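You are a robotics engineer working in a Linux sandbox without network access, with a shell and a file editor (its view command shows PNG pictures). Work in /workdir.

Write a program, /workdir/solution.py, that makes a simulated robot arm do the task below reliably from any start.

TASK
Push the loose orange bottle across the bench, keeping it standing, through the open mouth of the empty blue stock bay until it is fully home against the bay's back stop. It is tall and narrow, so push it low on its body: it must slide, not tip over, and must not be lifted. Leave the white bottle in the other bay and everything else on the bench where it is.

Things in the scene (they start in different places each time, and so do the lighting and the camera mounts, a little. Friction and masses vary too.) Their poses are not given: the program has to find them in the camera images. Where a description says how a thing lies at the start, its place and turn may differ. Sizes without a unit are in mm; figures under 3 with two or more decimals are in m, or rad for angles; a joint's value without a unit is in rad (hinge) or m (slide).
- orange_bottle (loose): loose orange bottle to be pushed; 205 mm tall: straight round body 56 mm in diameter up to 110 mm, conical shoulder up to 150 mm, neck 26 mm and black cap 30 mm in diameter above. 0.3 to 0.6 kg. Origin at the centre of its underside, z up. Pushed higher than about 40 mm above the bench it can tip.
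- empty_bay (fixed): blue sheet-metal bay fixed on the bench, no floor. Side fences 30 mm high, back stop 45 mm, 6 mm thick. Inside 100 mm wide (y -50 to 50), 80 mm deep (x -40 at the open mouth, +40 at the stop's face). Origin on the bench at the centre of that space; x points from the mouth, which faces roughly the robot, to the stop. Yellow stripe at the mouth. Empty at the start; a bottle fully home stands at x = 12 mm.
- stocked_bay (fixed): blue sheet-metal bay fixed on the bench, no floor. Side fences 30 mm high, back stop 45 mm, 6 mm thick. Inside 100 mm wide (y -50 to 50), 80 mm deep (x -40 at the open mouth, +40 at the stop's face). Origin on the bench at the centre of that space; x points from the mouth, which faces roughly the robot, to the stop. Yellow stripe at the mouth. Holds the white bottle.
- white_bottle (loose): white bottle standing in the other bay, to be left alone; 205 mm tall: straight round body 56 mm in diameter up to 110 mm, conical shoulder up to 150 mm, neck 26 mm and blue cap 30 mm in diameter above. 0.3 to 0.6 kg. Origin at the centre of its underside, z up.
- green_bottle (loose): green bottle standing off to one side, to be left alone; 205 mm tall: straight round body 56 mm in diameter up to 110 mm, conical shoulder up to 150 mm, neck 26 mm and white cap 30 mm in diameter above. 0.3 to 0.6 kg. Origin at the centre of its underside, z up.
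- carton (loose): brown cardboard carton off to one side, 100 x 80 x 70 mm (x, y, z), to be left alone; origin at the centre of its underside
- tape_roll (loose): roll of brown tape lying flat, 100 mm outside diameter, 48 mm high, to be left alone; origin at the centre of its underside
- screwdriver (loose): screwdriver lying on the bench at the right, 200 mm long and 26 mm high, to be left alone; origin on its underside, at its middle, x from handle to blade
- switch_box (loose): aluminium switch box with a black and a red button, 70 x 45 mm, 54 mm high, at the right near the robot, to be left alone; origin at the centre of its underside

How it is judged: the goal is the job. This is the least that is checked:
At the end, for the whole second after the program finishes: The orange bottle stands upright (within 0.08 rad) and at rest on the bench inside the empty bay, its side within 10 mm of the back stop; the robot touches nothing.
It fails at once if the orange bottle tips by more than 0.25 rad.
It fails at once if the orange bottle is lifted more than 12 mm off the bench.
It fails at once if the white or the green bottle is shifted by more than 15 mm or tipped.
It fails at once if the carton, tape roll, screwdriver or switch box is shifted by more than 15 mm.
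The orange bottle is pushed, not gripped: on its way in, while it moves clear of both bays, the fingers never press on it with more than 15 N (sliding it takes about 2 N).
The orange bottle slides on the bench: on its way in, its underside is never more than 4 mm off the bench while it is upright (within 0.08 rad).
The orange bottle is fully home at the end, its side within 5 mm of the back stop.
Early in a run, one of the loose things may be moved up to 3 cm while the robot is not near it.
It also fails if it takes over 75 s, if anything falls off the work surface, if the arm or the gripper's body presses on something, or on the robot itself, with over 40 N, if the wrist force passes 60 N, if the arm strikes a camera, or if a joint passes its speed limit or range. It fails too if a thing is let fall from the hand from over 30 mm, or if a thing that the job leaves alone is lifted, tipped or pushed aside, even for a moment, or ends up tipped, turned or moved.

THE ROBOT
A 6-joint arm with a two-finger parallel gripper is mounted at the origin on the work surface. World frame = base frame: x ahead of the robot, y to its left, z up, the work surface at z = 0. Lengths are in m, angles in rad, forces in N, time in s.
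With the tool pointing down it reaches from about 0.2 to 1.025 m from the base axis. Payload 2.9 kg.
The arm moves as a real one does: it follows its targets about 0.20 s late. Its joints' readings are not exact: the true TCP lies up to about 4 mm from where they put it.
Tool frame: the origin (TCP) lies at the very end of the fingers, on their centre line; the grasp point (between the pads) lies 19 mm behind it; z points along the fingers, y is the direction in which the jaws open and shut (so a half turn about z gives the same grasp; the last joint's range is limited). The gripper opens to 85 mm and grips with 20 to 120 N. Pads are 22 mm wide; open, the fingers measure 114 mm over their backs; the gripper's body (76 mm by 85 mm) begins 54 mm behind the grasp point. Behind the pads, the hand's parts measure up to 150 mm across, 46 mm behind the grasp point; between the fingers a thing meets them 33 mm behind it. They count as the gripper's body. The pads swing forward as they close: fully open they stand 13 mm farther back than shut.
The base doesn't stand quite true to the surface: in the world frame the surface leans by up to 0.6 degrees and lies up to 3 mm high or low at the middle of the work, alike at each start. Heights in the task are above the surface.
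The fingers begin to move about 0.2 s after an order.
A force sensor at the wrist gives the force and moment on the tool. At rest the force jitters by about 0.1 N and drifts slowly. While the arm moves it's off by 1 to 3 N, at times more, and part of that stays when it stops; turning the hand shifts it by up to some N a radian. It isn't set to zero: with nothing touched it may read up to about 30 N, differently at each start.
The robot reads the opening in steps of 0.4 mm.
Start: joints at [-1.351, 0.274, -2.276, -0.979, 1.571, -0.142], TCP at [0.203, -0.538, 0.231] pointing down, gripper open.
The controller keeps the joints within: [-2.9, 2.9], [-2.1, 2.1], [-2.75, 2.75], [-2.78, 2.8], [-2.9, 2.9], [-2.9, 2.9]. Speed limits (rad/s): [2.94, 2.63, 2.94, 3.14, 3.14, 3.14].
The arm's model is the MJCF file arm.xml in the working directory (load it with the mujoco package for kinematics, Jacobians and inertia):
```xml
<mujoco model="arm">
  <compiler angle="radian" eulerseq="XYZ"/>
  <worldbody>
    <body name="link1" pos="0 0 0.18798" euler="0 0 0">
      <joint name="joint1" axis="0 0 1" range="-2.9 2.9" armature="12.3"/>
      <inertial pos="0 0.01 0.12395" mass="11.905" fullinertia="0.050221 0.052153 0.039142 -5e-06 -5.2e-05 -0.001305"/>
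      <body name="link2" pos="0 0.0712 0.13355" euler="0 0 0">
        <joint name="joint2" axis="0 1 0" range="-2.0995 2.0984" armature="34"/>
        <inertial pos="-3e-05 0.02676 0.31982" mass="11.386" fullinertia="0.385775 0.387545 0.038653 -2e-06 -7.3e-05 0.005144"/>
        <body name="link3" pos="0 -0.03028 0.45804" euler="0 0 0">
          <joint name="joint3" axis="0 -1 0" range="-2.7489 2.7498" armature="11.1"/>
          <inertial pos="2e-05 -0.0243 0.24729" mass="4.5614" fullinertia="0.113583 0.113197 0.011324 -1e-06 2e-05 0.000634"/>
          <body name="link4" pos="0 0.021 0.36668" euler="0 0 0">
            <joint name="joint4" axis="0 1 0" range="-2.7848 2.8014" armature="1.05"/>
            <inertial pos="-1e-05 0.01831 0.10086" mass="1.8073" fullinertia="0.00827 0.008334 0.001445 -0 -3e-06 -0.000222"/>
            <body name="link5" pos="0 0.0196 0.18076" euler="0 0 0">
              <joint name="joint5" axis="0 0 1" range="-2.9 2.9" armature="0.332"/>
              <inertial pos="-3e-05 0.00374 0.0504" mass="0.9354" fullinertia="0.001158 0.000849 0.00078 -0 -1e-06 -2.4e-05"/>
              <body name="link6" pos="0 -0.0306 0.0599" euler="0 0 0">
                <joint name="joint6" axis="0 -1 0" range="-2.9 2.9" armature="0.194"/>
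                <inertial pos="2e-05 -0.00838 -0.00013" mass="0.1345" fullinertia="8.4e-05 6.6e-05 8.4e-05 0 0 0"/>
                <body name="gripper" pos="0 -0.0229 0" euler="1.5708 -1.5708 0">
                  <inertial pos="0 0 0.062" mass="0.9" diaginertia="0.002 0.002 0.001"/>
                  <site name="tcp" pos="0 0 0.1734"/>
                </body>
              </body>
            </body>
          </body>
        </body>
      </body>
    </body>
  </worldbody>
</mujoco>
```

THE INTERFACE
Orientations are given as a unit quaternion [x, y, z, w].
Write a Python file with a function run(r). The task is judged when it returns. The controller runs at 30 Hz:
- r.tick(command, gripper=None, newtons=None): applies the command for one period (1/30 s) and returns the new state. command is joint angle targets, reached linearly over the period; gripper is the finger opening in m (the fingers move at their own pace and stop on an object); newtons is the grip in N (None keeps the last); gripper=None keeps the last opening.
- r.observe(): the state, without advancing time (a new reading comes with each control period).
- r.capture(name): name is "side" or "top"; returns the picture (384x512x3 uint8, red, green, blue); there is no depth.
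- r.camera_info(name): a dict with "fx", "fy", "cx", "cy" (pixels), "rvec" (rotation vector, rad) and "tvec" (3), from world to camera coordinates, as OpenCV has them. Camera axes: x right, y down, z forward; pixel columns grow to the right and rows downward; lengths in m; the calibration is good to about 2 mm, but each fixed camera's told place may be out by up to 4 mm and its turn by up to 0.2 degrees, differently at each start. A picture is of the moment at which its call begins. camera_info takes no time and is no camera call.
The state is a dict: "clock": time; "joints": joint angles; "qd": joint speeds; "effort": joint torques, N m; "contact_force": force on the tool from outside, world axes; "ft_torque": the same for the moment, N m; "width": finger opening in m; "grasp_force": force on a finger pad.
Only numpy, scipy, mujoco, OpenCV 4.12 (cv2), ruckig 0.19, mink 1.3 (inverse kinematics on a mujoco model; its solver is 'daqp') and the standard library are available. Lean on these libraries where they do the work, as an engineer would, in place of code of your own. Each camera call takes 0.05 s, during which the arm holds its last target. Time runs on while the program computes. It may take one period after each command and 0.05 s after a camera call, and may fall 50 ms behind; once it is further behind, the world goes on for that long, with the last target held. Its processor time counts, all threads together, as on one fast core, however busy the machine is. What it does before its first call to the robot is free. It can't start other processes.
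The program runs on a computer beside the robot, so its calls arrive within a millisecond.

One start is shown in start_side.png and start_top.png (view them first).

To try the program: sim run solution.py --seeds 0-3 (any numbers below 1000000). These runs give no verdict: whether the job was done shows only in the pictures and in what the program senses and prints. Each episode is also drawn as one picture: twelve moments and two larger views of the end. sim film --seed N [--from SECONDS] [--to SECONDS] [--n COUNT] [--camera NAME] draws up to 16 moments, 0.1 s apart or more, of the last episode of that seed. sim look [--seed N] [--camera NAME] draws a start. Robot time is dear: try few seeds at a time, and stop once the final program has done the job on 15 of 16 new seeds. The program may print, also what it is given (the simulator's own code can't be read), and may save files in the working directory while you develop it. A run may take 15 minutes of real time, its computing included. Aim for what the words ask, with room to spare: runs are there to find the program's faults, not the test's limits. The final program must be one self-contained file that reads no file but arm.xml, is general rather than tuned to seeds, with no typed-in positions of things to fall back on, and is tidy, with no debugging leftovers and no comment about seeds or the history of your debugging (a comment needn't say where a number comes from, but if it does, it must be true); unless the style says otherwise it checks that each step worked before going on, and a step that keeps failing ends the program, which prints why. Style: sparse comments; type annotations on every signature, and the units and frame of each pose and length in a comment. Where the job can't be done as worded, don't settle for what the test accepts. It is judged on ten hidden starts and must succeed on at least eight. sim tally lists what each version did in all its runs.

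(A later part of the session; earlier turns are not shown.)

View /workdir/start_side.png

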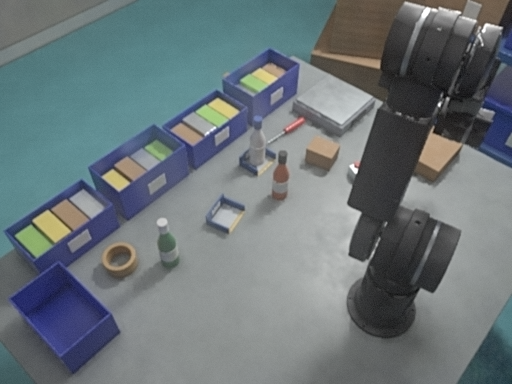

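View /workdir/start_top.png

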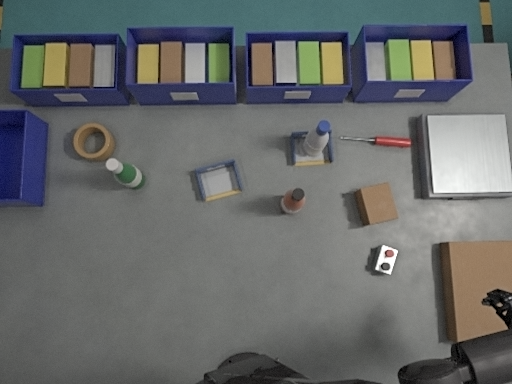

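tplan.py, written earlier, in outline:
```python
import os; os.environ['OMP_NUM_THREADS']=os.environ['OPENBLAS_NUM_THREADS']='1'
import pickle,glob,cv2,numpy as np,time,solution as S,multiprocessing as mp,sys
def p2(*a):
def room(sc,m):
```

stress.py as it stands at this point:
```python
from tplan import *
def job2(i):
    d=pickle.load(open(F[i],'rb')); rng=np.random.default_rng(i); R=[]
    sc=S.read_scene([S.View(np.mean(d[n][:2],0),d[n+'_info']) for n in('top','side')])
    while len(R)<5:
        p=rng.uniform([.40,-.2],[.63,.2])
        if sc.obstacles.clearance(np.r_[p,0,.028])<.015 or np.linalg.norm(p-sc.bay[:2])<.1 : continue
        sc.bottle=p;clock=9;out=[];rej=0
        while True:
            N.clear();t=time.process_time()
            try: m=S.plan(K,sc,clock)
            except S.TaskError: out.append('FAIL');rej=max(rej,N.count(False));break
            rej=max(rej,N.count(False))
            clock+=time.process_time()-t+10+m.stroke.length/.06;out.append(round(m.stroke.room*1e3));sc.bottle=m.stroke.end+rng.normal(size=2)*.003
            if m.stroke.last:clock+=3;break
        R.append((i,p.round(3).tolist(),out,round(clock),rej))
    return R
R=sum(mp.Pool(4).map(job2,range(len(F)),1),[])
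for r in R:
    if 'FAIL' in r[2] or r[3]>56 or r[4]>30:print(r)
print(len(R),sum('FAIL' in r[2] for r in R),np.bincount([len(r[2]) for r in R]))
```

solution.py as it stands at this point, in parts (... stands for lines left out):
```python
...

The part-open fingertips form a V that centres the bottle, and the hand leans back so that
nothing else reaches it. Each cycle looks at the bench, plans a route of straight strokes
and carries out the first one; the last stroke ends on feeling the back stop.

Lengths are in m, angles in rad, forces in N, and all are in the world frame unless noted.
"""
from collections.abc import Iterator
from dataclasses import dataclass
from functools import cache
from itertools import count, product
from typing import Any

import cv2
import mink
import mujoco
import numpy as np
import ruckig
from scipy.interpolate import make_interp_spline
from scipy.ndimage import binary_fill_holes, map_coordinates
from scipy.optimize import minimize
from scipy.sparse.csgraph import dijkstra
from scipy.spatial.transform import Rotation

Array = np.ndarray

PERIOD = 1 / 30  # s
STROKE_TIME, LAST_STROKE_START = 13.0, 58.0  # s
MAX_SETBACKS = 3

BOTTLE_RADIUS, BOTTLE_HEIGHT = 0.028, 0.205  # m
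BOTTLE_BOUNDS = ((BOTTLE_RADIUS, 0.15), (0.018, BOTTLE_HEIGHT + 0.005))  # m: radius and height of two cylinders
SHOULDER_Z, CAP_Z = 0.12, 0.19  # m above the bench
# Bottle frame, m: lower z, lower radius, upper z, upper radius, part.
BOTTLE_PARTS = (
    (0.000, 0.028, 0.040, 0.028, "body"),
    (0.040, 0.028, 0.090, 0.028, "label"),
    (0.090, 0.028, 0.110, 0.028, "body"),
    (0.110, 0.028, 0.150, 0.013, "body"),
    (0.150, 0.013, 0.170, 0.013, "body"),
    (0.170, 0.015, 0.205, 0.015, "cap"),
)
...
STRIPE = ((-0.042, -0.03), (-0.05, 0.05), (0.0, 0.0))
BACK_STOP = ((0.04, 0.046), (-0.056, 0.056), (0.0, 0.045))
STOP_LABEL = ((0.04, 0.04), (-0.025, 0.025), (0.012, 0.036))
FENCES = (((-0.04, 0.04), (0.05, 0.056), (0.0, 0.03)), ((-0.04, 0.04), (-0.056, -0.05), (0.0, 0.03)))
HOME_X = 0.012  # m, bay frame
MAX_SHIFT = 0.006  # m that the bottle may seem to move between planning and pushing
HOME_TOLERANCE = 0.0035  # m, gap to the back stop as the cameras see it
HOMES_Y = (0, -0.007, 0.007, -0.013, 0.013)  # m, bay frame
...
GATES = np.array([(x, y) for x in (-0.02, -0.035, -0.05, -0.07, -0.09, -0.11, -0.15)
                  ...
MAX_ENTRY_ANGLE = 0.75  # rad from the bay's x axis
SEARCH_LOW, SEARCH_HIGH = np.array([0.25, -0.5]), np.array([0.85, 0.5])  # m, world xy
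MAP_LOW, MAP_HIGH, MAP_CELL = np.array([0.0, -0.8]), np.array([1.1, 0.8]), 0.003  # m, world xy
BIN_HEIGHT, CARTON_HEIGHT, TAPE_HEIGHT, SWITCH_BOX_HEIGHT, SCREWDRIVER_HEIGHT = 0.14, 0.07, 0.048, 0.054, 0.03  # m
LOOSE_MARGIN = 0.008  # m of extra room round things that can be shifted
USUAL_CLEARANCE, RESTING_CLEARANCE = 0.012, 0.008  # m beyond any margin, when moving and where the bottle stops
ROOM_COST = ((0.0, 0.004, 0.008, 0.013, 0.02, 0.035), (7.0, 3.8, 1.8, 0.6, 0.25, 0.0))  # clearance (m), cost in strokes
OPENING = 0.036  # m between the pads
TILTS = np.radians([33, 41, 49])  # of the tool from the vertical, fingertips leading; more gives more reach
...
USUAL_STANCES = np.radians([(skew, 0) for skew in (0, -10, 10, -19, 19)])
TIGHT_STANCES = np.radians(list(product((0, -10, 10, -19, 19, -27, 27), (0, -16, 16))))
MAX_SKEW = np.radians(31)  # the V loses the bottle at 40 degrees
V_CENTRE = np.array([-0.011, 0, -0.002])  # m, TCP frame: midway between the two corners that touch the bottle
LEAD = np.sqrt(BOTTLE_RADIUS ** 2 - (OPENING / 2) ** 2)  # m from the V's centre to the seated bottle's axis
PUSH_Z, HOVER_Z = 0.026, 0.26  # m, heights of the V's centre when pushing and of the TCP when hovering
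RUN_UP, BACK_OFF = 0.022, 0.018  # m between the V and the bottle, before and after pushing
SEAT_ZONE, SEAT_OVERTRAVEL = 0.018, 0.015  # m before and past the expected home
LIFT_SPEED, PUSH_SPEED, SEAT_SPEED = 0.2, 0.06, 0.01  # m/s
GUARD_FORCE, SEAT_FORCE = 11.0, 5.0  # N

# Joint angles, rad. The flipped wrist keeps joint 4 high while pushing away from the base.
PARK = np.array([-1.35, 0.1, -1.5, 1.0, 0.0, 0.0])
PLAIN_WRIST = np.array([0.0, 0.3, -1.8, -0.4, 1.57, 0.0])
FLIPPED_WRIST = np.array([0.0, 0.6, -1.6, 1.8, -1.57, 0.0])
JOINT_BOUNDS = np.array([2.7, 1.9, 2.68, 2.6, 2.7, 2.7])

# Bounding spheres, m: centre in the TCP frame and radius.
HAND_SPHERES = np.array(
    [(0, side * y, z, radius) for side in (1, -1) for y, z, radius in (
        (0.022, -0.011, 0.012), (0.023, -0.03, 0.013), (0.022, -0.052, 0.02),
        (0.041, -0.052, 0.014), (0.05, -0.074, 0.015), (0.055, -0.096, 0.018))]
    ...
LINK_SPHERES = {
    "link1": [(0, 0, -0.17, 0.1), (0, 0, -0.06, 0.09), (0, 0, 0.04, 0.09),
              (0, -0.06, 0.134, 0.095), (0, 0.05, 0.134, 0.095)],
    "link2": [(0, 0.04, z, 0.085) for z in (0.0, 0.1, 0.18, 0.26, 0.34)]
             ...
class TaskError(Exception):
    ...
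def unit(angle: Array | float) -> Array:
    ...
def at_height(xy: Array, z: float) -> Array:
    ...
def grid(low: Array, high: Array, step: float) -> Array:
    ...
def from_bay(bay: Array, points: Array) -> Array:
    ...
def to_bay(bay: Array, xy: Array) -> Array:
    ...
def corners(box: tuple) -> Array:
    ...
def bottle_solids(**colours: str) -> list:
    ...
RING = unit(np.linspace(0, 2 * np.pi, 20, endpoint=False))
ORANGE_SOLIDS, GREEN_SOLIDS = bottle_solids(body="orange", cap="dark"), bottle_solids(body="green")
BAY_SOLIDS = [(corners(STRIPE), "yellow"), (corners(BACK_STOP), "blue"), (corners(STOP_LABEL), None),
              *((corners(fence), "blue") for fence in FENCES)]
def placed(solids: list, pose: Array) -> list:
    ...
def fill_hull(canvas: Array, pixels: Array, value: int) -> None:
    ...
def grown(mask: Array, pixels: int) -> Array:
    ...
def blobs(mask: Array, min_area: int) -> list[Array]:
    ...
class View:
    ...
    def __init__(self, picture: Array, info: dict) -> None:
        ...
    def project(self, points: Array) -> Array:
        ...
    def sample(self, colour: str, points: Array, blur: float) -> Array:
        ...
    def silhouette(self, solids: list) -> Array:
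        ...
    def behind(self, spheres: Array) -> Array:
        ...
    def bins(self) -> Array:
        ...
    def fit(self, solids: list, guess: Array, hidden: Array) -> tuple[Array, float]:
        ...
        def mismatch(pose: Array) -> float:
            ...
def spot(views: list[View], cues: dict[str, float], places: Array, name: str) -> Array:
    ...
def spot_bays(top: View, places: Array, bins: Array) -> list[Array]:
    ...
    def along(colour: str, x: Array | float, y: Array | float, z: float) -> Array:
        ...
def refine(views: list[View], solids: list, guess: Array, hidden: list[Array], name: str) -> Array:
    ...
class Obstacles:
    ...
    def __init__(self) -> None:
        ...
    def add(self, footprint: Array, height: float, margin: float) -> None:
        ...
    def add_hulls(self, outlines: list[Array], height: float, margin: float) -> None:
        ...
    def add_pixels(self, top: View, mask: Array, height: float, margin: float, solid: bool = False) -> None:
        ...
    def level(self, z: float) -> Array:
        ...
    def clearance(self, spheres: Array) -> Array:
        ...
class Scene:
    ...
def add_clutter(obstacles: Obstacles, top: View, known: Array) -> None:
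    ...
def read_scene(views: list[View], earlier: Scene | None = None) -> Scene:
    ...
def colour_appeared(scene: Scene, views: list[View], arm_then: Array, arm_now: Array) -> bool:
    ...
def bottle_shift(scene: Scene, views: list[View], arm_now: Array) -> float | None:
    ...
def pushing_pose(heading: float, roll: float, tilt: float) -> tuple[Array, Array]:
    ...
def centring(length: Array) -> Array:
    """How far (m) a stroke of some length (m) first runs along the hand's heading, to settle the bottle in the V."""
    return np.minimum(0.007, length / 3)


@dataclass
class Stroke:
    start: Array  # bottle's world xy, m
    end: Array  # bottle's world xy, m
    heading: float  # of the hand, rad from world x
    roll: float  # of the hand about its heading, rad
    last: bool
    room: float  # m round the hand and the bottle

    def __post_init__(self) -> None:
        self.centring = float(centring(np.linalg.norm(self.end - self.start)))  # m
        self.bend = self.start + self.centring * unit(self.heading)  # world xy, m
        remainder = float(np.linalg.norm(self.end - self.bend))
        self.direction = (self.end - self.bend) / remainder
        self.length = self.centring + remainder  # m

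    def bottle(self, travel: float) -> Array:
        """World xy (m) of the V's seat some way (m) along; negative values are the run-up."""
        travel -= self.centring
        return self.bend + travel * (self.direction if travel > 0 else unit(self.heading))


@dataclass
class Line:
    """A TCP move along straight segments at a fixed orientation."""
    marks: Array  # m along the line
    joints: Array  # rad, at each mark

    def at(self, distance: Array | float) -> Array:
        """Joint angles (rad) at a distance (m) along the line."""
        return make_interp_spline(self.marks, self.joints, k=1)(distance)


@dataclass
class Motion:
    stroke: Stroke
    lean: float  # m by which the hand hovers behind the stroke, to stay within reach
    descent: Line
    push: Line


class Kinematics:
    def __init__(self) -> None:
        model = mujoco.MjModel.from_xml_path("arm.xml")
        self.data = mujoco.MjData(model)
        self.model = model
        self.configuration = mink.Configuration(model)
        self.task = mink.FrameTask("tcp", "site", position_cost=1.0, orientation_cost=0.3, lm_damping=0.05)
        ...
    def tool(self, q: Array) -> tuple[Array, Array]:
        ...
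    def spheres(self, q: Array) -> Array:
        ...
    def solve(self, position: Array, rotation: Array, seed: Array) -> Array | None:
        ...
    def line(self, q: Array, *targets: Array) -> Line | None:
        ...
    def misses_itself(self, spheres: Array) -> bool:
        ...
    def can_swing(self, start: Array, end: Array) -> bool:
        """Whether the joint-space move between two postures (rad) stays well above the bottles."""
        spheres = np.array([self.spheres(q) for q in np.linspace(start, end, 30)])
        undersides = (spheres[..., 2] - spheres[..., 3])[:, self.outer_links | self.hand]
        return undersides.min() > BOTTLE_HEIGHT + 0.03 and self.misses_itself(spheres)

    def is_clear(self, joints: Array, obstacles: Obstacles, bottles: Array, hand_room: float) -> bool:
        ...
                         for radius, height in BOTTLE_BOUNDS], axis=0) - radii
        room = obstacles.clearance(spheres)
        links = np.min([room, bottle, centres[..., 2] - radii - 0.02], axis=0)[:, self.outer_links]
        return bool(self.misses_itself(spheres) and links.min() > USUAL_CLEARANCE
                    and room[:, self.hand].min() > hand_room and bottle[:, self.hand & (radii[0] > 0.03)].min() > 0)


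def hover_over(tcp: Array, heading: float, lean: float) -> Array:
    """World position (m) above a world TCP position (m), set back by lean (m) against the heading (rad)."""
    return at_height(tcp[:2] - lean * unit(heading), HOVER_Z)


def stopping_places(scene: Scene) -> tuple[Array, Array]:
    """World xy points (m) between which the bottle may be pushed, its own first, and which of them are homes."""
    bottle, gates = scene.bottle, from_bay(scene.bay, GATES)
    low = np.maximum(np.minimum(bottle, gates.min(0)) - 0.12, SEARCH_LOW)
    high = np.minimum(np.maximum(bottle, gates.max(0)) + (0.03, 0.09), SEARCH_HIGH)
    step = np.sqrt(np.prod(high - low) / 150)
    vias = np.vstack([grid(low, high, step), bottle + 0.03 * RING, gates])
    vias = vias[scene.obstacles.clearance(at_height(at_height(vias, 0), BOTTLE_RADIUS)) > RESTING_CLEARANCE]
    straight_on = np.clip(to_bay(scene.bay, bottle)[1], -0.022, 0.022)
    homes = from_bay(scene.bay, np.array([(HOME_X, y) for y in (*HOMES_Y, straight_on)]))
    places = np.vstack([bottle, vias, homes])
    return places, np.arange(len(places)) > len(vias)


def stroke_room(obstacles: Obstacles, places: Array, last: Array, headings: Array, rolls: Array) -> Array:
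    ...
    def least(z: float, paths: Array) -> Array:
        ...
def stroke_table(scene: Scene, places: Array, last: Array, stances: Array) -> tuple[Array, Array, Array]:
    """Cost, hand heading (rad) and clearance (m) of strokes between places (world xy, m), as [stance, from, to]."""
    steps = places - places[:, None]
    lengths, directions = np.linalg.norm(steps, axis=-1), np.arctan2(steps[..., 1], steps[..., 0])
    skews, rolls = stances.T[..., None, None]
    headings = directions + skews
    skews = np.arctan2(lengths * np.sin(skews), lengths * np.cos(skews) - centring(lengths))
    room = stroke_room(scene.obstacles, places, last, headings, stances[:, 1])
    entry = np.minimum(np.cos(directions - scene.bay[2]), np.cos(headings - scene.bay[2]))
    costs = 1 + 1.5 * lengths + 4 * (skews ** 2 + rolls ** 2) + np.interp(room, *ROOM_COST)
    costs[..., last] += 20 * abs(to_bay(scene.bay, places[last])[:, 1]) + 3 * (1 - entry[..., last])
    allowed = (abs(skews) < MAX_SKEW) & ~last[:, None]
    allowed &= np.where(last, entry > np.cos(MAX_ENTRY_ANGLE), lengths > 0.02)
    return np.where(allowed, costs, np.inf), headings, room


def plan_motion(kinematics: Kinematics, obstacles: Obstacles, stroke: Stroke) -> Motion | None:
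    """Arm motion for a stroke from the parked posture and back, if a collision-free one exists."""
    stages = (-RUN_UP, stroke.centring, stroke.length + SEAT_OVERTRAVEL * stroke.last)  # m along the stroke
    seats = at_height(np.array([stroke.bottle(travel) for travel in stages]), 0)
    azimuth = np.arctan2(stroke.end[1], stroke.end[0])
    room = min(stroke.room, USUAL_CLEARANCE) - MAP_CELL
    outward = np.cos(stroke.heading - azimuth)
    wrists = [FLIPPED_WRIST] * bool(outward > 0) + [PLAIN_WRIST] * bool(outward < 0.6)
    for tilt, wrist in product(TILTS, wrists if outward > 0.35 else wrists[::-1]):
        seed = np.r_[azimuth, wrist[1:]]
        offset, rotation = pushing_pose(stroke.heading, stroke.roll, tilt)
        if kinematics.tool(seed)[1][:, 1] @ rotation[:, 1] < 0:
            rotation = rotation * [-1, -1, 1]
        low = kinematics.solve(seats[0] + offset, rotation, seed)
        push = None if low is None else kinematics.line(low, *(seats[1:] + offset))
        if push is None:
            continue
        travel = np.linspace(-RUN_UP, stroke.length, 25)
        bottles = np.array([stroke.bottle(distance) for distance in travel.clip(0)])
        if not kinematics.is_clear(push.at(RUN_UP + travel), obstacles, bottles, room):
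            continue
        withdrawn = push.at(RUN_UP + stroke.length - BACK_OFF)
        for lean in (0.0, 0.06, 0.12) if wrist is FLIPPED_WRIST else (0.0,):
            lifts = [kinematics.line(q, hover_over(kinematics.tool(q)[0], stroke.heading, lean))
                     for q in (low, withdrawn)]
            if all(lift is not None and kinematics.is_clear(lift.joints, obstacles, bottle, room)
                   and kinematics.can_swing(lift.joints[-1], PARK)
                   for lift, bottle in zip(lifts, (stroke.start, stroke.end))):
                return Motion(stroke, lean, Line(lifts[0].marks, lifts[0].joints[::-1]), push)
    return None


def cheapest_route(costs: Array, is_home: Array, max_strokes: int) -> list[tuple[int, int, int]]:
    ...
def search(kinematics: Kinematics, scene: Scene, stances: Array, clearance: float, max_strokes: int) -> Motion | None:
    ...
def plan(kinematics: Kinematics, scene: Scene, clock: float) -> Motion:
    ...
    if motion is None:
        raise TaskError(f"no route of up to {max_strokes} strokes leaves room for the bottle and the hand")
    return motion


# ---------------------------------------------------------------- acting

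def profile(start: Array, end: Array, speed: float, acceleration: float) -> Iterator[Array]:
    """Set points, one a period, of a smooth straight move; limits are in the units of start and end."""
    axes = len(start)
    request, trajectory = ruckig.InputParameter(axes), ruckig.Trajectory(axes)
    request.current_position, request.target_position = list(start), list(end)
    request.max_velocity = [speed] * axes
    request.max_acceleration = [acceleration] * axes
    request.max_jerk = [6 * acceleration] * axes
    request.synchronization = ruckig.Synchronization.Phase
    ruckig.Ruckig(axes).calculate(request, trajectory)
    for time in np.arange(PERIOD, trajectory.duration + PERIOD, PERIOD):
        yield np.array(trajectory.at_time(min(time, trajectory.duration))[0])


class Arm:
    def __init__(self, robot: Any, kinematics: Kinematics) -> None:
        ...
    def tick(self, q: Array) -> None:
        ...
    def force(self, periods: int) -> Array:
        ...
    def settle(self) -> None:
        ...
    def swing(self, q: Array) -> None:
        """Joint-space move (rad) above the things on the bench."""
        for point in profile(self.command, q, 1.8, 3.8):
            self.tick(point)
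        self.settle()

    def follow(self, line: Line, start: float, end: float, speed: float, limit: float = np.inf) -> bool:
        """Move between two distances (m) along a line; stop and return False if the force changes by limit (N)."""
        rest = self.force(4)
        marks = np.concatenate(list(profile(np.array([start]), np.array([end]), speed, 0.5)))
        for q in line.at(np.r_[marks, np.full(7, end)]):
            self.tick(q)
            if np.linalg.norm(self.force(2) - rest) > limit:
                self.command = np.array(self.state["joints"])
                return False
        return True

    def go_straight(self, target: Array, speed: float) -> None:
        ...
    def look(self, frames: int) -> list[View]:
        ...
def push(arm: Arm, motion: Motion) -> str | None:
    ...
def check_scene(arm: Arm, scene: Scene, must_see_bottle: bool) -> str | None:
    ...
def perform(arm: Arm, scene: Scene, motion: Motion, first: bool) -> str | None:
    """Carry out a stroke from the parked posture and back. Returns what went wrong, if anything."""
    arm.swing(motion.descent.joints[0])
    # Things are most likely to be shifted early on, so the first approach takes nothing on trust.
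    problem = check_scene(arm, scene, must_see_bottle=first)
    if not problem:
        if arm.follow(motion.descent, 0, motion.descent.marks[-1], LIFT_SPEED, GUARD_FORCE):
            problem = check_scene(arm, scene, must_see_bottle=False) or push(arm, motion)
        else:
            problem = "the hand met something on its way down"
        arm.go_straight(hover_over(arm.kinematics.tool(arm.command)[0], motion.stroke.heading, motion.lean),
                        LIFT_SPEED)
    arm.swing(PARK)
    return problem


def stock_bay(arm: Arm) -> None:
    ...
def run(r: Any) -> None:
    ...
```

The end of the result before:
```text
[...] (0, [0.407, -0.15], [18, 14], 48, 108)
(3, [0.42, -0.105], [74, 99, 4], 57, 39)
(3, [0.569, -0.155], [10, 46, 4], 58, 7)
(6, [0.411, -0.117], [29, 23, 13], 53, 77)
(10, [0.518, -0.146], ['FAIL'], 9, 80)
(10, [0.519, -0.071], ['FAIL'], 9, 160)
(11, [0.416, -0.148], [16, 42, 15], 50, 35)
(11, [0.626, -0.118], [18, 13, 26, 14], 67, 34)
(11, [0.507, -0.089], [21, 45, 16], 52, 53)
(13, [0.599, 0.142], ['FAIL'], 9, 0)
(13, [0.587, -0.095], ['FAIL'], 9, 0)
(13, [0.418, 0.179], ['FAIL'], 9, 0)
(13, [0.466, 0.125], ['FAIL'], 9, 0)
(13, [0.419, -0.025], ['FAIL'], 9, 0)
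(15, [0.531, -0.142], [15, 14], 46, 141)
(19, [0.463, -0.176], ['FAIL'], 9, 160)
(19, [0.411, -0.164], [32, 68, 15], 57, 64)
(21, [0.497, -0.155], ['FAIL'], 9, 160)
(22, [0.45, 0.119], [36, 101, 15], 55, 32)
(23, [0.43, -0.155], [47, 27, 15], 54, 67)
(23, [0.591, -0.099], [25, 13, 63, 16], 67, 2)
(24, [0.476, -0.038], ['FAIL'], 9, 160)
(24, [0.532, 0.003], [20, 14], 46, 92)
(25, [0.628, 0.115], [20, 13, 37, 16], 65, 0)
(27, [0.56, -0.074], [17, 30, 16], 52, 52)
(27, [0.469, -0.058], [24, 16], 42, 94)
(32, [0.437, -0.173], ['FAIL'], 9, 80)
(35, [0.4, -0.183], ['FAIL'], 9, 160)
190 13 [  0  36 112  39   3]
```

```bash
cd /workdir; cat > why.py <<'E'
from tplan import *
from collections import Counter
names=[K.model.body(o).name for o in K.owner]
def why(ob,st):
    out=[];az=np.arctan2(*st.end[::-1]);seats=S.at_height(np.array([st.bottle(t) for t in(-S.RUN_UP,st.centring,st.length)]),0)
    for w,n in((S.PLAIN_WRIST,'P'),(S.FLIPPED_WRIST,'F')):
      for tilt in S.TILTS[[0,2]]:
        seed=np.r_[az,w[1:]];off,R=S.pushing_pose(st.heading,st.roll,tilt)
        if K.tool(seed)[1][:,1]@R[:,1]<0:R=R*[-1,-1,1]
        low=K.solve(seats[0]+off,R,seed);p=None if low is None else K.line(low,*(seats[1:]+off))
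        if p is None: out.append(n+'ik'+str(K.configuration.q.round(1)[2:]));continue
        sp=np.array([K.spheres(q) for q in p.joints]);a,b=np.nonzero(K.may_meet);own=(np.linalg.norm((sp[:,a]-sp[:,b])[...,:3],axis=-1)-sp[0,a,3]-sp[0,b,3]).min(0);k=own.argmin()
        c=ob.clearance(sp).min(0)
        l=K.line(low,S.hover_over(K.tool(low)[0],st.heading,0))
        out.append(f"{n} own{own[k]*1e3:.0f}({names[a[k]]}{a[k]}/{b[k]}) lk{c[K.outer_links].min()*1e3:.0f} z{(sp[...,2]-sp[...,3])[:,K.outer_links].min()*1e3:.0f} hd{c[K.hand].min()*1e3:.0f} up{'ik' if l is None else int(K.can_swing(l.joints[-1],S.PARK))}")
    return out
for i,p in((0,[.409,-.193]),(10,[.519,-.071]),(19,[.463,-.176]),(21,[.497,-.155]),(24,[.476,-.038])):
    d=pickle.load(open(F[i],'rb'));sc=S.read_scene([S.View(np.mean(d[n][:2],0),d[n+'_info']) for n in('top','side')]);sc.bottle=np.array(p);B=[]
    def p3(k,o,s):
        m=pm(k,o,s)
        if m is None:B.append(s)
        return m
    S.plan_motion=p3;S.search(K,sc,S.USUAL_STANCES,.012,4);print(i)
    for s in B[::max(1,len(B)//5)]:print('  ',s.start.round(2),s.end.round(2),round(np.degrees(s.heading)),why(sc.obstacles,s))
E
python why.py
```

```text
0
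   [ 0.29 -0.19] [0.41 0.16] 72 ['Pik[-2.7 -1.4  1.9 -2.5]', 'Pik[-2.7 -1.2  2.1 -2.5]', 'F own-3(gripper40/14) lk-61 z37 hd36 upik', 'Fik[-1.1  2.8 -2.  -2.7]']
   [ 0.29 -0.19] [0.29 0.2 ] 80 ['Pik[-2.7 -1.3  1.9 -2.6]', 'Pik[-2.4 -0.7  2.  -2.8]', 'Fik[-1.2  2.6 -1.9 -2.6]', 'Fik[-1.1  2.8 -2.  -2.7]']
   [ 0.37 -0.19] [0.49 0.12] 59 ['Pik[-2.7 -1.7  2.1 -2.2]', 'Pik[-2.7 -1.6  2.3 -2.2]', 'F own3(gripper40/14) lk-29 z67 hd16 upik', 'Fik[-1.   2.7 -2.2 -2.4]']
   [ 0.29 -0.19] [0.33 0.2 ] 65 ['Pik[-2.7 -1.5  2.  -2.4]', 'Pik[-2.7 -1.2  2.1 -2.5]', 'F own7(gripper40/14) lk-55 z43 hd43 upik', 'Fik[-1.2  2.7 -2.1 -2.6]']
   [ 0.29 -0.19] [0.41 0.2 ] 54 ['Pik[-2.7 -1.6  2.  -2.3]', 'Pik[-2.7 -1.2  2.2 -2.5]', 'F own28(gripper40/14) lk-35 z55 hd59 upik', 'Fik[-1.3  2.6 -2.2 -2.5]']
10
   [ 0.52 -0.07] [0.53 0.07] 74 ['P own96(link318/2) lk70 z152 hd14 up1', 'P own97(link318/2) lk43 z128 hd-20 up0', 'Fik[-0.7  2.8 -2.1 -2. ]', 'Fik[-0.7  2.8 -2.3 -2.1]']
   [ 0.52 -0.04] [0.51 0.06] 85 ['P own107(link318/2) lk71 z171 hd14 up1', 'P own126(link318/2) lk31 z141 hd-44 up1', 'Fik[-0.7  2.8 -2.1 -2.1]', 'Fik[-0.7  2.8 -2.3 -2.2]']
   [ 0.37 -0.16] [0.43 0.06] 66 ['Pik[-2.7 -1.6  2.  -2.2]', 'Pik[-2.7 -1.4  2.3 -2.3]', 'F own2(gripper40/14) lk-65 z62 hd42 upik', 'Fik[-1.1  2.7 -2.2 -2.5]']
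   [ 0.37 -0.16] [0.48 0.06] 82 ['P own61(link319/4) lk102 z170 hd20 up1', 'P own90(link318/2) lk57 z140 hd-17 up1', 'Fik[-1.   2.7 -2.  -2.5]', 'Fik[-1.   2.8 -2.1 -2.6]']
   [ 0.45 -0.05] [0.47 0.07] 82 ['P own58(link318/2) lk109 z169 hd43 up1', 'P own72(link318/2) lk76 z139 hd17 up1', 'Fik[-1.   2.6 -2.1 -2.2]', 'Fik[-0.9  2.8 -2.3 -2.3]']
19
   [ 0.53 -0.08] [0.45 0.21] 96 ['P own68(link318/2) lk112 z166 hd28 up1', 'P own77(link318/2) lk79 z135 hd-7 up1', 'Fik[-0.6  2.8 -2.  -2.3]', 'Fik[-0.7  2.8 -2.2 -2.3]']
   [ 0.32 -0.22] [0.39 0.2 ] 71 ['Pik[-2.7 -1.4  2.  -2.4]', 'Pik[-2.7 -1.3  2.2 -2.5]', 'Fik[-1.1  2.7 -2.  -2.5]', 'Fik[-1.   2.8 -2.1 -2.6]']
   [ 0.5  -0.05] [0.45 0.21] 90 ['P own53(link318/2) lk128 z152 hd45 up1', 'P own54(link318/2) lk85 z129 hd20 up1', 'Fik[-0.7  2.8 -2.  -2.2]', 'Fik[-0.8  2.8 -2.2 -2.3]']
   [ 0.35 -0.22] [ 0.5  -0.08] 45 ['Pik[-2.7 -1.9  2.1 -2. ]', 'Pik[-2.7 -1.5  2.3 -2.2]', 'F own26(gripper40/14) lk-4 z85 hd31 upik', 'F own-4(gripper40/14) lk-65 z-15 hd32 upik']
   [0.46 0.03] [0.49 0.2 ] 81 ['P own52(link318/2) lk187 z130 hd26 up1', 'P own55(link318/2) lk144 z104 hd19 up0', 'F own6(gripper40/14) lk-65 z90 hd26 upik', 'Fik[-1.   2.7 -2.3 -2.2]']
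21
   [0.28 0.13] [0.57 0.14] 2 ['Pik[-2.7 -2.8  1.   0.8]', 'Pik[-2.7 -2.8  0.6  1.6]', 'F own-7(gripper40/4) lk169 z195 hd13 up0', 'F own-12(gripper40/2) lk164 z165 hd9 up0']
   [ 0.45 -0.07] [0.45 0.16] 80 ['Pik[-2.7 -2.   2.1 -1.9]', 'Pik[-2.7 -1.9  2.4 -2. ]', 'Fik[-1.   2.6 -2.1 -2.2]', 'Fik[-0.9  2.8 -2.2 -2.4]']
   [ 0.28 -0.17] [0.41 0.17] 69 ['Pik[-2.7 -1.5  1.9 -2.5]', 'Pik[-2.7 -1.1  2.1 -2.6]', 'F own13(gripper40/14) lk-63 z38 hd73 upik', 'Fik[-1.2  2.7 -2.1 -2.7]']
   [ 0.31 -0.21] [0.41 0.16] 85 ['Pik[-2.7 -1.4  1.9 -2.5]', 'Pik[-2.3 -0.6  2.  -2.8]', 'Fik[-1.   2.8 -1.9 -2.6]', 'Fik[-1.1  2.8 -2.  -2.7]']
   [ 0.41 -0.07] [0.41 0.16] 90 ['Pik[-2.7 -1.6  2.1 -2.2]', 'Pik[-2.7 -1.6  2.3 -2.2]', 'Fik[-1.   2.7 -2.  -2.4]', 'Fik[-1.   2.8 -2.1 -2.5]']
24
   [ 0.42 -0.06] [0.42 0.22] 89 ['Pik[-2.7 -1.7  2.1 -2.1]', 'Pik[-2.7 -1.7  2.3 -2.1]', 'Fik[-1.   2.7 -2.  -2.3]', 'Fik[-1.   2.8 -2.2 -2.5]']
   [ 0.38 -0.16] [0.42 0.22] 84 ['Pik[-2.7 -1.6  2.  -2.3]', 'Pik[-2.7 -1.5  2.3 -2.3]', 'Fik[-0.9  2.8 -2.  -2.5]', 'Fik[-1.   2.8 -2.1 -2.6]']
   [ 0.29 -0.13] [0.32 0.22] 85 ['Pik[-2.7 -1.4  1.9 -2.6]', 'Pik[-2.5 -0.8  2.  -2.7]', 'F own7(gripper40/14) lk-65 z31 hd65 upik', 'Fik[-1.2  2.8 -2.  -2.7]']
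   [ 0.26 -0.16] [0.38 0.23] 82 ['Pik[-2.7 -1.3  1.9 -2.7]', 'Pik[-2.5 -0.8  1.9 -2.8]', 'F own6(gripper40/14) lk-65 z27 hd63 upik', 'Fik[-1.2  2.8 -1.9 -2.8]']
   [ 0.32 -0.13] [0.26 0.22] 90 ['Pik[-2.7 -1.4  1.9 -2.6]', 'Pik[-2.4 -0.7  2.  -2.7]', 'Fik[-1.2  2.6 -1.9 -2.6]', 'Fik[-1.1  2.8 -2.  -2.7]']
```

```bash
cd /workdir; python - <<'E'
s=open('solution.py').read()
def rep(a,b):
    global s
    assert s.count(a)==1,(a,s.count(a)); s=s.replace(a,b)
rep('[2.7, 1.9, 2.68, 2.6, 2.7, 2.7]','[2.7, 1.9, 2.7, 2.6, 2.7, 2.7]')
rep('''    lean: float  # m by which the hand hovers behind the stroke, to stay within reach
''','''    slant: Array  # m, world xy: from the hand's low place to its hovering place, to stay within reach
''')
a=s.index('def hover_over');b=s.index('def stopping_places')
s=s[:a]+'''def hover_over(tcp: Array, slant: Array) -> Array:
    """World position (m) above a world TCP position (m), offset by slant (world xy, m)."""
    return at_height(tcp[:2] + slant, HOVER_Z)


def usable_wrists(start: Array, end: Array, heading: Array | float) -> tuple[Array, Array]:
    """Rough test whether the plain and the flipped wrist suit a stroke (world xy, m) at a hand heading (rad)."""
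    plain = flipped = True
    for share in np.linspace(0, 1, 4):
        wrist = start + share * (end - start) - WRIST_TRAIL * unit(heading)
        radius = np.linalg.norm(wrist, axis=-1)
        outward = np.cos(heading - np.arctan2(wrist[..., 1], wrist[..., 0]) + WRIST_OFFSET / radius)
        plain = plain & (radius > 0.42) & (outward < 0.65)
        flipped = flipped & (radius > 0.22) & (outward > 0.35)
    return plain, flipped


'''+s[b:]
rep('JOINT_BOUNDS = ','WRIST_TRAIL, WRIST_OFFSET = 0.145, 0.08  # m: the wrist is behind the bottle, and left of the arm\'s plane\nJOINT_BOUNDS = ')
rep('''    allowed &= np.where(last''','''    allowed &= np.logical_or(*usable_wrists(places[:, None], places, headings))
    allowed &= np.where(last''')
rep('''    outward = np.cos(stroke.heading - azimuth)
    wrists = [FLIPPED_WRIST] * bool(outward > 0) + [PLAIN_WRIST] * bool(outward < 0.6)
    for tilt, wrist in product(TILTS, wrists if outward > 0.35 else wrists[::-1]):
''','''    back, outward = -unit(stroke.heading), unit(stroke.heading + np.pi / 2)
    outward *= np.sign(outward @ stroke.end)
    postures = compress([(PLAIN_WRIST, (0 * back, 0.04 * back + 0.09 * outward)),
                         (FLIPPED_WRIST, (0 * back, 0.06 * back, 0.12 * back))],
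                        usable_wrists(stroke.start, stroke.end, stroke.heading))
    for tilt, (wrist, slants) in product(TILTS, postures):
''')
rep('import count, product','import compress, count, product')
rep('for lean in (0.0, 0.06, 0.12) if wrist is FLIPPED_WRIST else (0.0,):','for slant in slants:')
rep('''[kinematics.line(q, hover_over(kinematics.tool(q)[0], stroke.heading, lean))
                     for q in (low, withdrawn)]''','[kinematics.line(q, hover_over(kinematics.tool(q)[0], slant)) for q in (low, withdrawn)]')
rep('Motion(stroke, lean,','Motion(stroke, slant,')
rep('''motion.stroke.heading, motion.lean),
                        LIFT_SPEED)''','motion.slant), LIFT_SPEED)')
rep('Line(lifts[0].marks, lifts[0].joints[::-1])','Line(lifts[0].marks, lifts[0].joints[::-1])')
open('solution.py','w').write(s)
E
python stress.py
```

```text
(0, [0.409, -0.193], [37, 21, 23, 15], 70, 14)
(3, [0.51, -0.136], [19, 49, 4], 57, 0)
(11, [0.626, -0.118], [18, 13, 16, 15], 63, 20)
(13, [0.599, 0.142], ['FAIL'], 9, 0)
(13, [0.587, -0.095], ['FAIL'], 9, 0)
(13, [0.418, 0.179], ['FAIL'], 9, 0)
(13, [0.466, 0.125], ['FAIL'], 9, 0)
(13, [0.419, -0.025], ['FAIL'], 9, 0)
(15, [0.531, -0.142], [9, 15], 49, 154)
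(19, [0.463, -0.176], [31, 13, 22, 16], 68, 48)
(21, [0.497, -0.155], [19, 12, 14], 62, 56)
(23, [0.591, -0.099], [25, 13, 39, 14], 67, 2)
(24, [0.476, -0.038], [19, 31, 31, 15], 67, 17)
(25, [0.628, 0.115], [20, 13, 37, 16], 65, 0)
(27, [0.469, -0.058], [34, 27, 42, 16], 62, 29)
(32, [0.437, -0.173], [25, 20, 7], 59, 45)
(35, [0.4, -0.183], [17, 23, 12], 55, 41)
(35, [0.45, -0.169], ['FAIL'], 9, 160)
190 6 [  0  29 112  42   7]
```

```bash
cd /workdir; sed -i 's/13.0, 58.0/13.0, 56.5/' solution.py; sed -i 's/^for i,p in(.*/for i,p in((35,[.45,-.169]),(15,[.531,-.142])):/; s/S.hover_over(K.tool(low)\[0\],st.heading,0)/S.hover_over(K.tool(low)[0],np.zeros(2))/; s/S.TILTS\[\[0,2\]\]/S.TILTS[:2]/' why.py; python why.py
```

```text
35
   [ 0.37 -0.21] [0.54 0.19] 67 ['Pik[-2.7 -1.8  2.1 -2.1]', 'Pik[-2.7 -1.9  2.2 -2. ]', 'Fik[-1.   2.7 -2.  -2.3]', 'Fik[-0.9  2.8 -2.1 -2.4]']
   [ 0.45 -0.17] [ 0.63 -0.03] 19 ['Pik[-2.7 -2.8  2.1 -1.2]', 'Pik[-2.7 -2.8  2.3 -1.3]', 'F own94(gripper40/15) lk23 z174 hd49 up0', 'F own115(gripper40/16) lk31 z155 hd51 up0']
   [ 0.45 -0.17] [ 0.48 -0.1 ] 47 ['P own31(link318/2) lk150 z137 hd15 upik', 'P own28(link318/2) lk142 z126 hd9 upik', 'F own30(gripper40/14) lk6 z118 hd15 upik', 'F own23(gripper40/14) lk-34 z78 hd9 upik']
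   [ 0.52 -0.06] [0.4  0.16] 98 ['Pik[-2.7 -2.   2.1 -1.9]', 'Pik[-2.7 -1.8  2.2 -2. ]', 'Fik[-0.7  2.8 -2.  -2.3]', 'Fik[-0.7  2.8 -2.1 -2.3]']
   [ 0.44 -0.1 ] [0.4  0.16] 98 ['Pik[-2.7 -1.8  2.1 -2.1]', 'P own41(link318/2) lk103 z160 hd9 up1', 'Fik[-0.8  2.8 -2.  -2.5]', 'Fik[-0.9  2.8 -2.  -2.5]']
15
   [ 0.53 -0.14] [0.62 0.13] 63 ['P own85(gripper40/15) lk89 z97 hd21 up0', 'P own72(gripper40/15) lk64 z70 hd11 up0', 'Fik[-0.6  2.8 -2.1 -1.9]', 'Fik[-0.6  2.8 -2.2 -1.9]']
   [ 0.53 -0.14] [0.58 0.03] 66 ['P own104(gripper40/15) lk88 z134 hd18 up0', 'P own102(gripper40/15) lk64 z120 hd6 up0', 'Fik[-0.6  2.8 -2.1 -1.9]', 'Fik[-0.6  2.8 -2.2 -2. ]']
   [0.54 0.  ] [0.6  0.13] 67 ['P own91(gripper40/15) lk175 z110 hd46 up0', 'P own82(gripper40/15) lk159 z88 hd47 up0', 'F own3(gripper40/14) lk-48 z129 hd46 upik', 'F own-2(gripper40/14) lk-48 z94 hd47 upik']
   [ 0.54 -0.11] [0.54 0.1 ] 79 ['P own115(link318/2) lk113 z155 hd22 up1', 'P own115(link318/2) lk90 z147 hd17 up1', 'Fik[-0.6  2.8 -2.1 -2.1]', 'Fik[-0.6  2.8 -2.2 -2.1]']
   [ 0.51 -0.16] [0.63 0.12] 46 ['P own38(gripper40/14) lk90 z58 hd22 up0', 'P own13(gripper40/14) lk69 z20 hd13 up0', 'F own21(gripper40/14) lk-28 z137 hd22 upik', 'F own19(gripper40/14) lk-37 z104 hd13 upik']
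```

```bash
cd /workdir; python - <<'E'
s=open('solution.py').read()
def rep(a,b):
    global s
    assert s.count(a)==1,(a,s.count(a)); s=s.replace(a,b)
rep('''class Kinematics:''','''def swing_path(start: Array, end: Array, shares: Array) -> Array:
    """Postures (rad) at shares of the way between two others, arched upward by the shoulder."""
    path = start + shares[:, None] * (end - start)
    path[:, 1] -= SWING_ARCH * np.sin(np.pi * shares)
    return path


class Kinematics:''')
rep('for q in np.linspace(start, end, 30)]','for q in swing_path(start, end, np.linspace(0, 1, 30))]')
rep('stays well above the bottles."""','stays between the bottles and the cameras."""')
rep('''        return undersides.min() > BOTTLE_HEIGHT + 0.03 and self.misses_itself(spheres)''','''        top = (spheres[..., 2] + spheres[..., 3]).max()
        return undersides.min() > BOTTLE_HEIGHT + 0.03 and top < CEILING and self.misses_itself(spheres)''')
rep('JOINT_BOUNDS = ','SWING_ARCH, CEILING = 0.2, 1.0  # rad of shoulder lift halfway through a swing; m, greatest height of the arm\nJOINT_BOUNDS = ')
a=s.index('def profile');b=s.index('class Arm')
s=s[:a]+'''def profile(start: float, end: float, speed: float, acceleration: float) -> Array:
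    """Set points, one a period, of a smooth move along one axis (m or rad; limits per s and s^2)."""
    request, trajectory = ruckig.InputParameter(1), ruckig.Trajectory(1)
    request.current_position, request.target_position = [start], [end]
    request.max_velocity, request.max_acceleration, request.max_jerk = [speed], [acceleration], [6 * acceleration]
    ruckig.Ruckig(1).calculate(request, trajectory)
    times = np.append(np.arange(PERIOD, trajectory.duration, PERIOD), trajectory.duration)
    return np.array([trajectory.at_time(time)[0][0] for time in times])


'''+s[b:]
rep('''        for point in profile(self.command, q, 1.8, 3.8):
''','''        span = max(abs(q - self.command).max(), 1.0)  # rad
        for point in swing_path(self.command, q, profile(0, span, 1.8, 3.8) / span):
''')
rep('''        marks = np.concatenate(list(profile(np.array([start]), np.array([end]), speed, 0.5)))
        for q in line.at(np.r_[marks, np.full(7, end)]):''','''        for q in line.at(np.r_[profile(start, end, speed, 0.5), np.full(LAG_PERIODS, end)]):''')
rep('PERIOD = 1 / 30  # s\n','PERIOD = 1 / 30  # s\nLAG_PERIODS = 7  # by which the arm trails its targets\n')
rep('from collections.abc import Iterator\n','')
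open('solution.py','w').write(s)
E
python stress.py; cat solution.py hook.py > dev.py; sim run dev.py --seeds 3,8,12,17,25,26 | grep -v drawn
```

```text
(11, [0.626, -0.118], [18, 13, 32, 15], 61, 1)
(13, [0.599, 0.142], ['FAIL'], 9, 0)
(13, [0.587, -0.095], ['FAIL'], 9, 0)
(13, [0.418, 0.179], ['FAIL'], 9, 0)
(13, [0.466, 0.125], ['FAIL'], 9, 0)
(13, [0.419, -0.025], ['FAIL'], 9, 0)
(21, [0.497, -0.155], [15, 19, 24, 14], 65, 4)
(21, [0.548, -0.09], [13, 32, 15, 16], 64, 4)
(23, [0.591, -0.099], [25, 13, 39, 14], 66, 2)
(25, [0.628, 0.115], [20, 13, 37, 16], 64, 0)
(32, [0.437, -0.173], [20, 15, 7], 59, 5)
(35, [0.621, -0.114], [14, 22, 13], 57, 0)
190 5 [  0  28 118  39   5]
seed 3: ran (36.89 s, 2.36 s of it while the program computed)
  peaks (forces smoothed over 0.04 s; joint_speed as a share of its limit): {'wrist_N': 13.21, 'joint_speed': 0.57}
  printed:
     scene bottle [ 0.5641 -0.0207] bay [ 0.6717 -0.0977  0.0374] rel [-104.7   81. ] seen-seat 
    t3.0 stroke [ 0.564 -0.021]->[ 0.582 -0.101] h-78 dir-78 tilt33 roll0 room26 last=False q[ 0.13  1.05 -2.36 -1.89  1.    1.47]
     scene bottle [ 0.5849 -0.0291] bay [ 0.672  -0.0979  0.0336] rel [-84.7  71.7] seen-seat 
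    Planning again: something moved on the bench.
    t8.5 stroke [ 0.585 -0.029]->[ 0.582 -0.101] h-73 dir-94 tilt33 roll0 room17 last=False q[ 0.11  1.09 -2.32 -1.96  1.01  1.35]
      shift 0.0 t 11.0 z 0.26
      t10.9 v0.2 ok=True peak 1.2 med [ 0.1 -0.  -0. ] w 36.1 g 0.0 past-end -92.3
      shift None t 13.1 z 0.02
      t13.0 v0.06 ok=True peak 3.4 med [-0.2  1.2  0.2] w 36.1 g 1.0 past-end -0.3
     scene bottle [ 0.5833 -0.1032] bay [ 0.6722 -0.0978  0.0374] rel [-89.1  -2.1] seen-seat [ 1.1 -2.6]
    t21.4 stroke [ 0.583 -0.103]->[ 0.684 -0.097] h3 dir3 tilt33 roll0 room16 last=True q[-0.46  0.94 -1.43  1.83 -1.85 -0.45]
      shift 0.0 t 23.6 z 0.26
      t23.5 v0.2 ok=True peak 1.5 med [-0.1  0.3  0.2] w 36.1 g 0.0 past-end -123.4
      shift 0.0 t 25.7 z 0.02
      t25.6 v0.06 ok=True peak 2.6 med [-1.3 -0.  -0.1] w 36.1 g 0.7 past-end -18.4
      t28.0 v0.01 ok=False peak 6.8 med [-0.4  0.8  0.7] w 36.1 g 2.9 past-end 1.5
     scene bottle [ 0.6868 -0.102 ] bay [ 0.6725 -0.0978  0.0514] rel [14. -5.] seen-seat [ 1.1 -4.6]
    The bottle is home: the cameras put it -2.0 mm from the back stop.
seed 8: ran (39.59 s, 2.52 s of it while the program computed)
  peaks (forces smoothed over 0.04 s; joint_speed as a share of its limit): {'wrist_N': 11.33, 'joint_speed': 0.57}
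  printed:
     scene bottle [ 0.6053 -0.0304] bay [0.6411 0.1723 0.1762] rel [ -70.7 -193.3] seen-seat 
    t3.1 stroke [ 0.605 -0.03 ]->[0.395 0.118] h145 dir145 tilt33 roll0 room13 last=False q[-0.28  0.82 -1.69 -0.4   1.75  0.28]
     scene bottle [ 0.621  -0.0272] bay [0.641  0.1723 0.1763] rel [ -54.7 -192.9] seen-seat 
    Planning again: something moved on the bench.
    t8.2 stroke [ 0.621 -0.027]->[0.493 0.146] h136 dir126 tilt33 roll0 room12 last=False q[-0.3   0.83 -1.7  -0.43  1.81  0.39]
      shift 0.8 t 10.4 z 0.26
      t10.3 v0.2 ok=True peak 1.5 med [-0.   0.1  0. ] w 36.1 g 0.0 past-end -237.2
      shift None t 12.5 z 0.02
      t12.4 v0.06 ok=True peak 2.2 med [ 0.4 -0.4 -1. ] w 36.1 g 0.3 past-end -0.4
     scene bottle [0.4942 0.1412] bay [0.6411 0.1723 0.1762] rel [-150.1   -4.9] seen-seat [ 0.4 -4.5]
    t23.0 stroke [0.494 0.141]->[0.653 0.174] h12 dir12 tilt33 roll0 room15 last=True q[ 0.07  0.79 -1.75  1.59 -1.64 -0.11]
      shift 0.6 t 25.2 z 0.26
      t25.1 v0.2 ok=True peak 1.6 med [-0.3 -0.2 -0. ] w 36.1 g 0.0 past-end -183.9
      shift 1.2 t 27.3 z 0.02
      t27.2 v0.06 ok=True peak 2.0 med [-0.8 -0.2 -0.2] w 36.1 g 0.4 past-end -18.5
      t30.6 v0.01 ok=False peak 6.4 med [-0.4 -0.2  0.5] w 36.1 g 2.7 past-end 3.7
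     scene bottle [0.6542 0.1711] bay [0.641  0.1723 0.1763] rel [12.7 -3.5] seen-seat [-2.4 -4. ]
    The bottle is home: the cameras put it -0.7 mm from the back stop.
seed 12: ran (26.14 s, 1.54 s of it while the program computed)
  peaks (forces smoothed over 0.04 s; joint_speed as a share of its limit): {'wrist_N': 13.73, 'joint_speed': 0.57}
  printed:
     scene bottle [ 0.4517 -0.0918] bay [ 0.6924 -0.1358 -0.1957] rel [-244.7   -3.7] seen-seat 
    t3.0 stroke [ 0.452 -0.092]->[ 0.704 -0.138] h-10 dir-10 tilt33 roll0 room15 last=True q[-0.5   0.74 -1.92  1.5  -1.74 -0.27]
     scene bottle [ 0.4382 -0.0823] bay [ 0.6923 -0.1357 -0.1933] rel [-259.6    3.6] seen-seat 
    Planning again: something moved on the bench.
    t8.0 stroke [ 0.438 -0.082]->[ 0.704 -0.138] h-12 dir-12 tilt41 roll0 room16 last=True q[-0.51  0.66 -2.1   1.26 -1.77 -0.23]
      shift 0.6 t 10.1 z 0.26
      t10.0 v0.2 ok=True peak 1.5 med [ 0.1 -0.1 -0. ] w 36.1 g 0.0 past-end -292.2
      shift 0.0 t 12.2 z 0.02
      t12.1 v0.06 ok=True peak 3.2 med [-1.5  0.5  1.4] w 36.1 g 0.6 past-end -17.3
      t17.4 v0.01 ok=False peak 6.5 med [-0.1  0.3  0.7] w 36.1 g 3.0 past-end 3.2
     scene bottle [ 0.7052 -0.1366] bay [ 0.6922 -0.1358 -0.1957] rel [12.9  1.8] seen-seat [-2.   2.2]
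    The bottle is home: the cameras put it -0.9 mm from the back stop.
seed 17: ran (37.78 s, 2.38 s of it while the program computed)
  peaks (forces smoothed over 0.04 s; joint_speed as a share of its limit): {'wrist_N': 12.88, 'joint_speed': 0.61}
  printed:
     scene bottle [0.5592 0.0648] bay [ 0.7048  0.1174 -0.0802] rel [-141.  -64.] seen-seat 
    t3.1 stroke [0.559 0.065]->[0.595 0.126] h60 dir60 tilt33 roll0 room56 last=False q[-0.35  1.19 -2.51 -2.24  2.14 -1.36]
     scene bottle [0.56   0.0477] bay [ 0.7047  0.1174 -0.0823] rel [-138.5  -81.4] seen-seat 
    Planning again: something moved on the bench.
    t8.8 stroke [0.56  0.048]->[0.615 0.125] h54 dir54 tilt33 roll0 room39 last=False q[-0.38  1.23 -2.52 -2.33  2.13 -1.29]
      shift 0.0 t 11.3 z 0.26
      t11.2 v0.2 ok=True peak 1.7 med [-0.2 -0.4  0.2] w 36.1 g 0.0 past-end -116.8
      shift 0.0 t 13.4 z 0.02
      t13.3 v0.06 ok=True peak 2.1 med [-0.5 -0.6 -0.6] w 36.1 g 0.5 past-end -0.4
     scene bottle [0.6123 0.1236] bay [ 0.7048  0.1174 -0.0843] rel [-92.7  -1.6] seen-seat [-2.5 -0.9]
    t22.2 stroke [0.612 0.124]->[0.717 0.116] h-4 dir-4 tilt33 roll0 room16 last=True q[ 0.12  0.97 -1.32  1.85 -1.47  0.16]
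      shift 0.5 t 24.3 z 0.26
      t24.2 v0.2 ok=True peak 1.4 med [-0.1  0.1  0.1] w 36.1 g 0.0 past-end -127.1
      shift None t 26.5 z 0.02
      t26.4 v0.06 ok=True peak 3.0 med [-0.8  0.   0.2] w 36.1 g 0.4 past-end -18.3
      t28.8 v0.01 ok=False peak 6.8 med [-0.5 -0.3  0.6] w 36.1 g 2.9 past-end 4.0
     scene bottle [0.7171 0.1169] bay [ 0.7047  0.1174 -0.0823] rel [12.4  0.5] seen-seat [-3.7  0.6]
    The bottle is home: the cameras put it -0.4 mm from the back stop.
seed 25: ran (54.97 s, 3.37 s of it while the program computed)
  peaks (forces smoothed over 0.04 s; joint_speed as a share of its limit): {'wrist_N': 12.13, 'joint_speed': 0.61}
  printed:
     scene bottle [ 0.5461 -0.0044] bay [ 0.5306  0.2162 -0.0836] rel [  33.8 -218.5] seen-seat 
    t3.2 stroke [ 0.546 -0.004]->[0.418 0.004] h186 dir175 tilt33 roll0 room25 last=False q[-0.09  0.77 -1.81 -0.45  1.46 -0.17]
     scene bottle [ 0.5617 -0.0171] bay [ 0.5307  0.2163 -0.0822] rel [  50.1 -230. ] seen-seat 
    Planning again: something moved on the bench.
    t8.2 stroke [ 0.562 -0.017]->[ 0.391 -0.004] h194 dir175 tilt33 roll0 room23 last=False q[-0.08  0.79 -1.78 -0.45  1.39 -0.28]
      shift 0.0 t 10.2 z 0.26
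      t10.1 v0.2 ok=True peak 1.7 med [ 0.2 -0.1  0. ] w 36.1 g 0.0 past-end -192.4
      shift None t 12.4 z 0.02
      t12.3 v0.06 ok=True peak 2.8 med [ 0.9 -0.3 -0.9] w 36.1 g 0.3 past-end -0.7
     scene bottle [ 0.3896 -0.0023] bay [ 0.5307  0.2163 -0.0808] rel [-122.9 -229.3] seen-seat [-2.   1.9]
    t21.9 stroke [ 0.39  -0.002]->[0.381 0.228] h111 dir92 tilt33 roll0 room38 last=False q[-0.52  0.66 -2.54 -1.16  1.92 -2.54]
      shift 0.0 t 24.4 z 0.26
      t24.3 v0.2 ok=True peak 1.5 med [ 0.3  0.3 -0. ] w 36.1 g 0.0 past-end -250.6
      shift None t 26.6 z 0.02
      t26.5 v0.06 ok=True peak 2.5 med [ 0.1 -1.3 -1. ] w 36.1 g 0.5 past-end -0.3
     scene bottle [0.3777 0.2265] bay [ 0.5307  0.2163 -0.082 ] rel [-153.2   -2.3] seen-seat [-3.3 -1.6]
    t37.5 stroke [0.378 0.227]->[0.543 0.215] h-4 dir-4 tilt33 roll0 room16 last=True q[ 0.6   0.82 -1.8   1.62 -1.23  0.59]
      shift 0.0 t 39.9 z 0.26
      t39.8 v0.2 ok=True peak 1.4 med [-0.   0.1 -0.2] w 36.1 g 0.0 past-end -187.1
      shift 0.2 t 42.0 z 0.02
      t41.9 v0.06 ok=True peak 2.7 med [-1.2 -0.1  0.4] w 36.1 g 0.8 past-end -18.5
      t45.4 v0.01 ok=False peak 6.0 med [-0.2 -0.5 -0.2] w 36.1 g 2.9 past-end 5.1
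     scene bottle [0.5417 0.2151] bay [ 0.5307  0.2163 -0.0808] rel [11.1 -0.3] seen-seat [-6. -0.]
    The bottle is home: the cameras put it 0.9 mm from the back stop.
seed 26: ran (38.38 s, 2.75 s of it while the program computed)
  peaks (forces smoothed over 0.04 s; joint_speed as a share of its limit): {'wrist_N': 13.17, 'joint_speed': 0.57}
  printed:
     scene bottle [ 0.5329 -0.0634] bay [0.5965 0.069  0.1265] rel [ -79.8 -123.3] seen-seat 
    t3.2 stroke [ 0.533 -0.063]->[0.487 0.055] h111 dir111 tilt33 roll0 room23 last=False q[-0.49  0.73 -2.1  -0.8   1.93  0.63]
     scene bottle [ 0.5517 -0.0523] bay [0.5965 0.0689 0.1231] rel [ -59.3 -114.8] seen-seat 
    Planning again: something moved on the bench.
    t8.5 stroke [ 0.552 -0.052]->[0.487 0.055] h111 dir121 tilt33 roll0 room13 last=False q[-0.46  0.74 -2.07 -0.79  1.95  0.66]
      shift 0.0 t 10.7 z 0.26
      t10.6 v0.2 ok=True peak 1.8 med [-0.1 -0.2  0.1] w 36.1 g 0.0 past-end -147.1
      shift None t 12.8 z 0.02
      t12.8 v0.06 ok=True peak 2.1 med [ 0.3 -0.5 -1. ] w 36.1 g 0.3 past-end -1.5
     scene bottle [0.4868 0.0541] bay [0.5965 0.069  0.1221] rel [-110.7   -1.5] seen-seat [-2.2 -0.5]
    t22.0 stroke [0.487 0.054]->[0.608 0.071] h8 dir8 tilt33 roll0 room16 last=True q[-0.16  0.77 -1.83  1.56 -1.73 -0.25]
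      shift 1.9 t 24.1 z 0.26
      t24.0 v0.2 ok=True peak 1.4 med [ 0.  -0.1  0.1] w 36.1 g 0.0 past-end -144.4
      shift 1.9 t 26.3 z 0.02
      t26.2 v0.06 ok=True peak 1.7 med [-0.6  0.  -0.1] w 36.1 g 0.4 past-end -18.5
      t28.9 v0.01 ok=False peak 7.9 med [-0.4  0.1  0.1] w 36.1 g 3.3 past-end 4.0
     scene bottle [0.6087 0.0704] bay [0.5964 0.069  0.1209] rel [12.4 -0.1] seen-seat [-3.6 -0.6]
    The bottle is home: the cameras put it -0.4 mm from the back stop.
6 run
```

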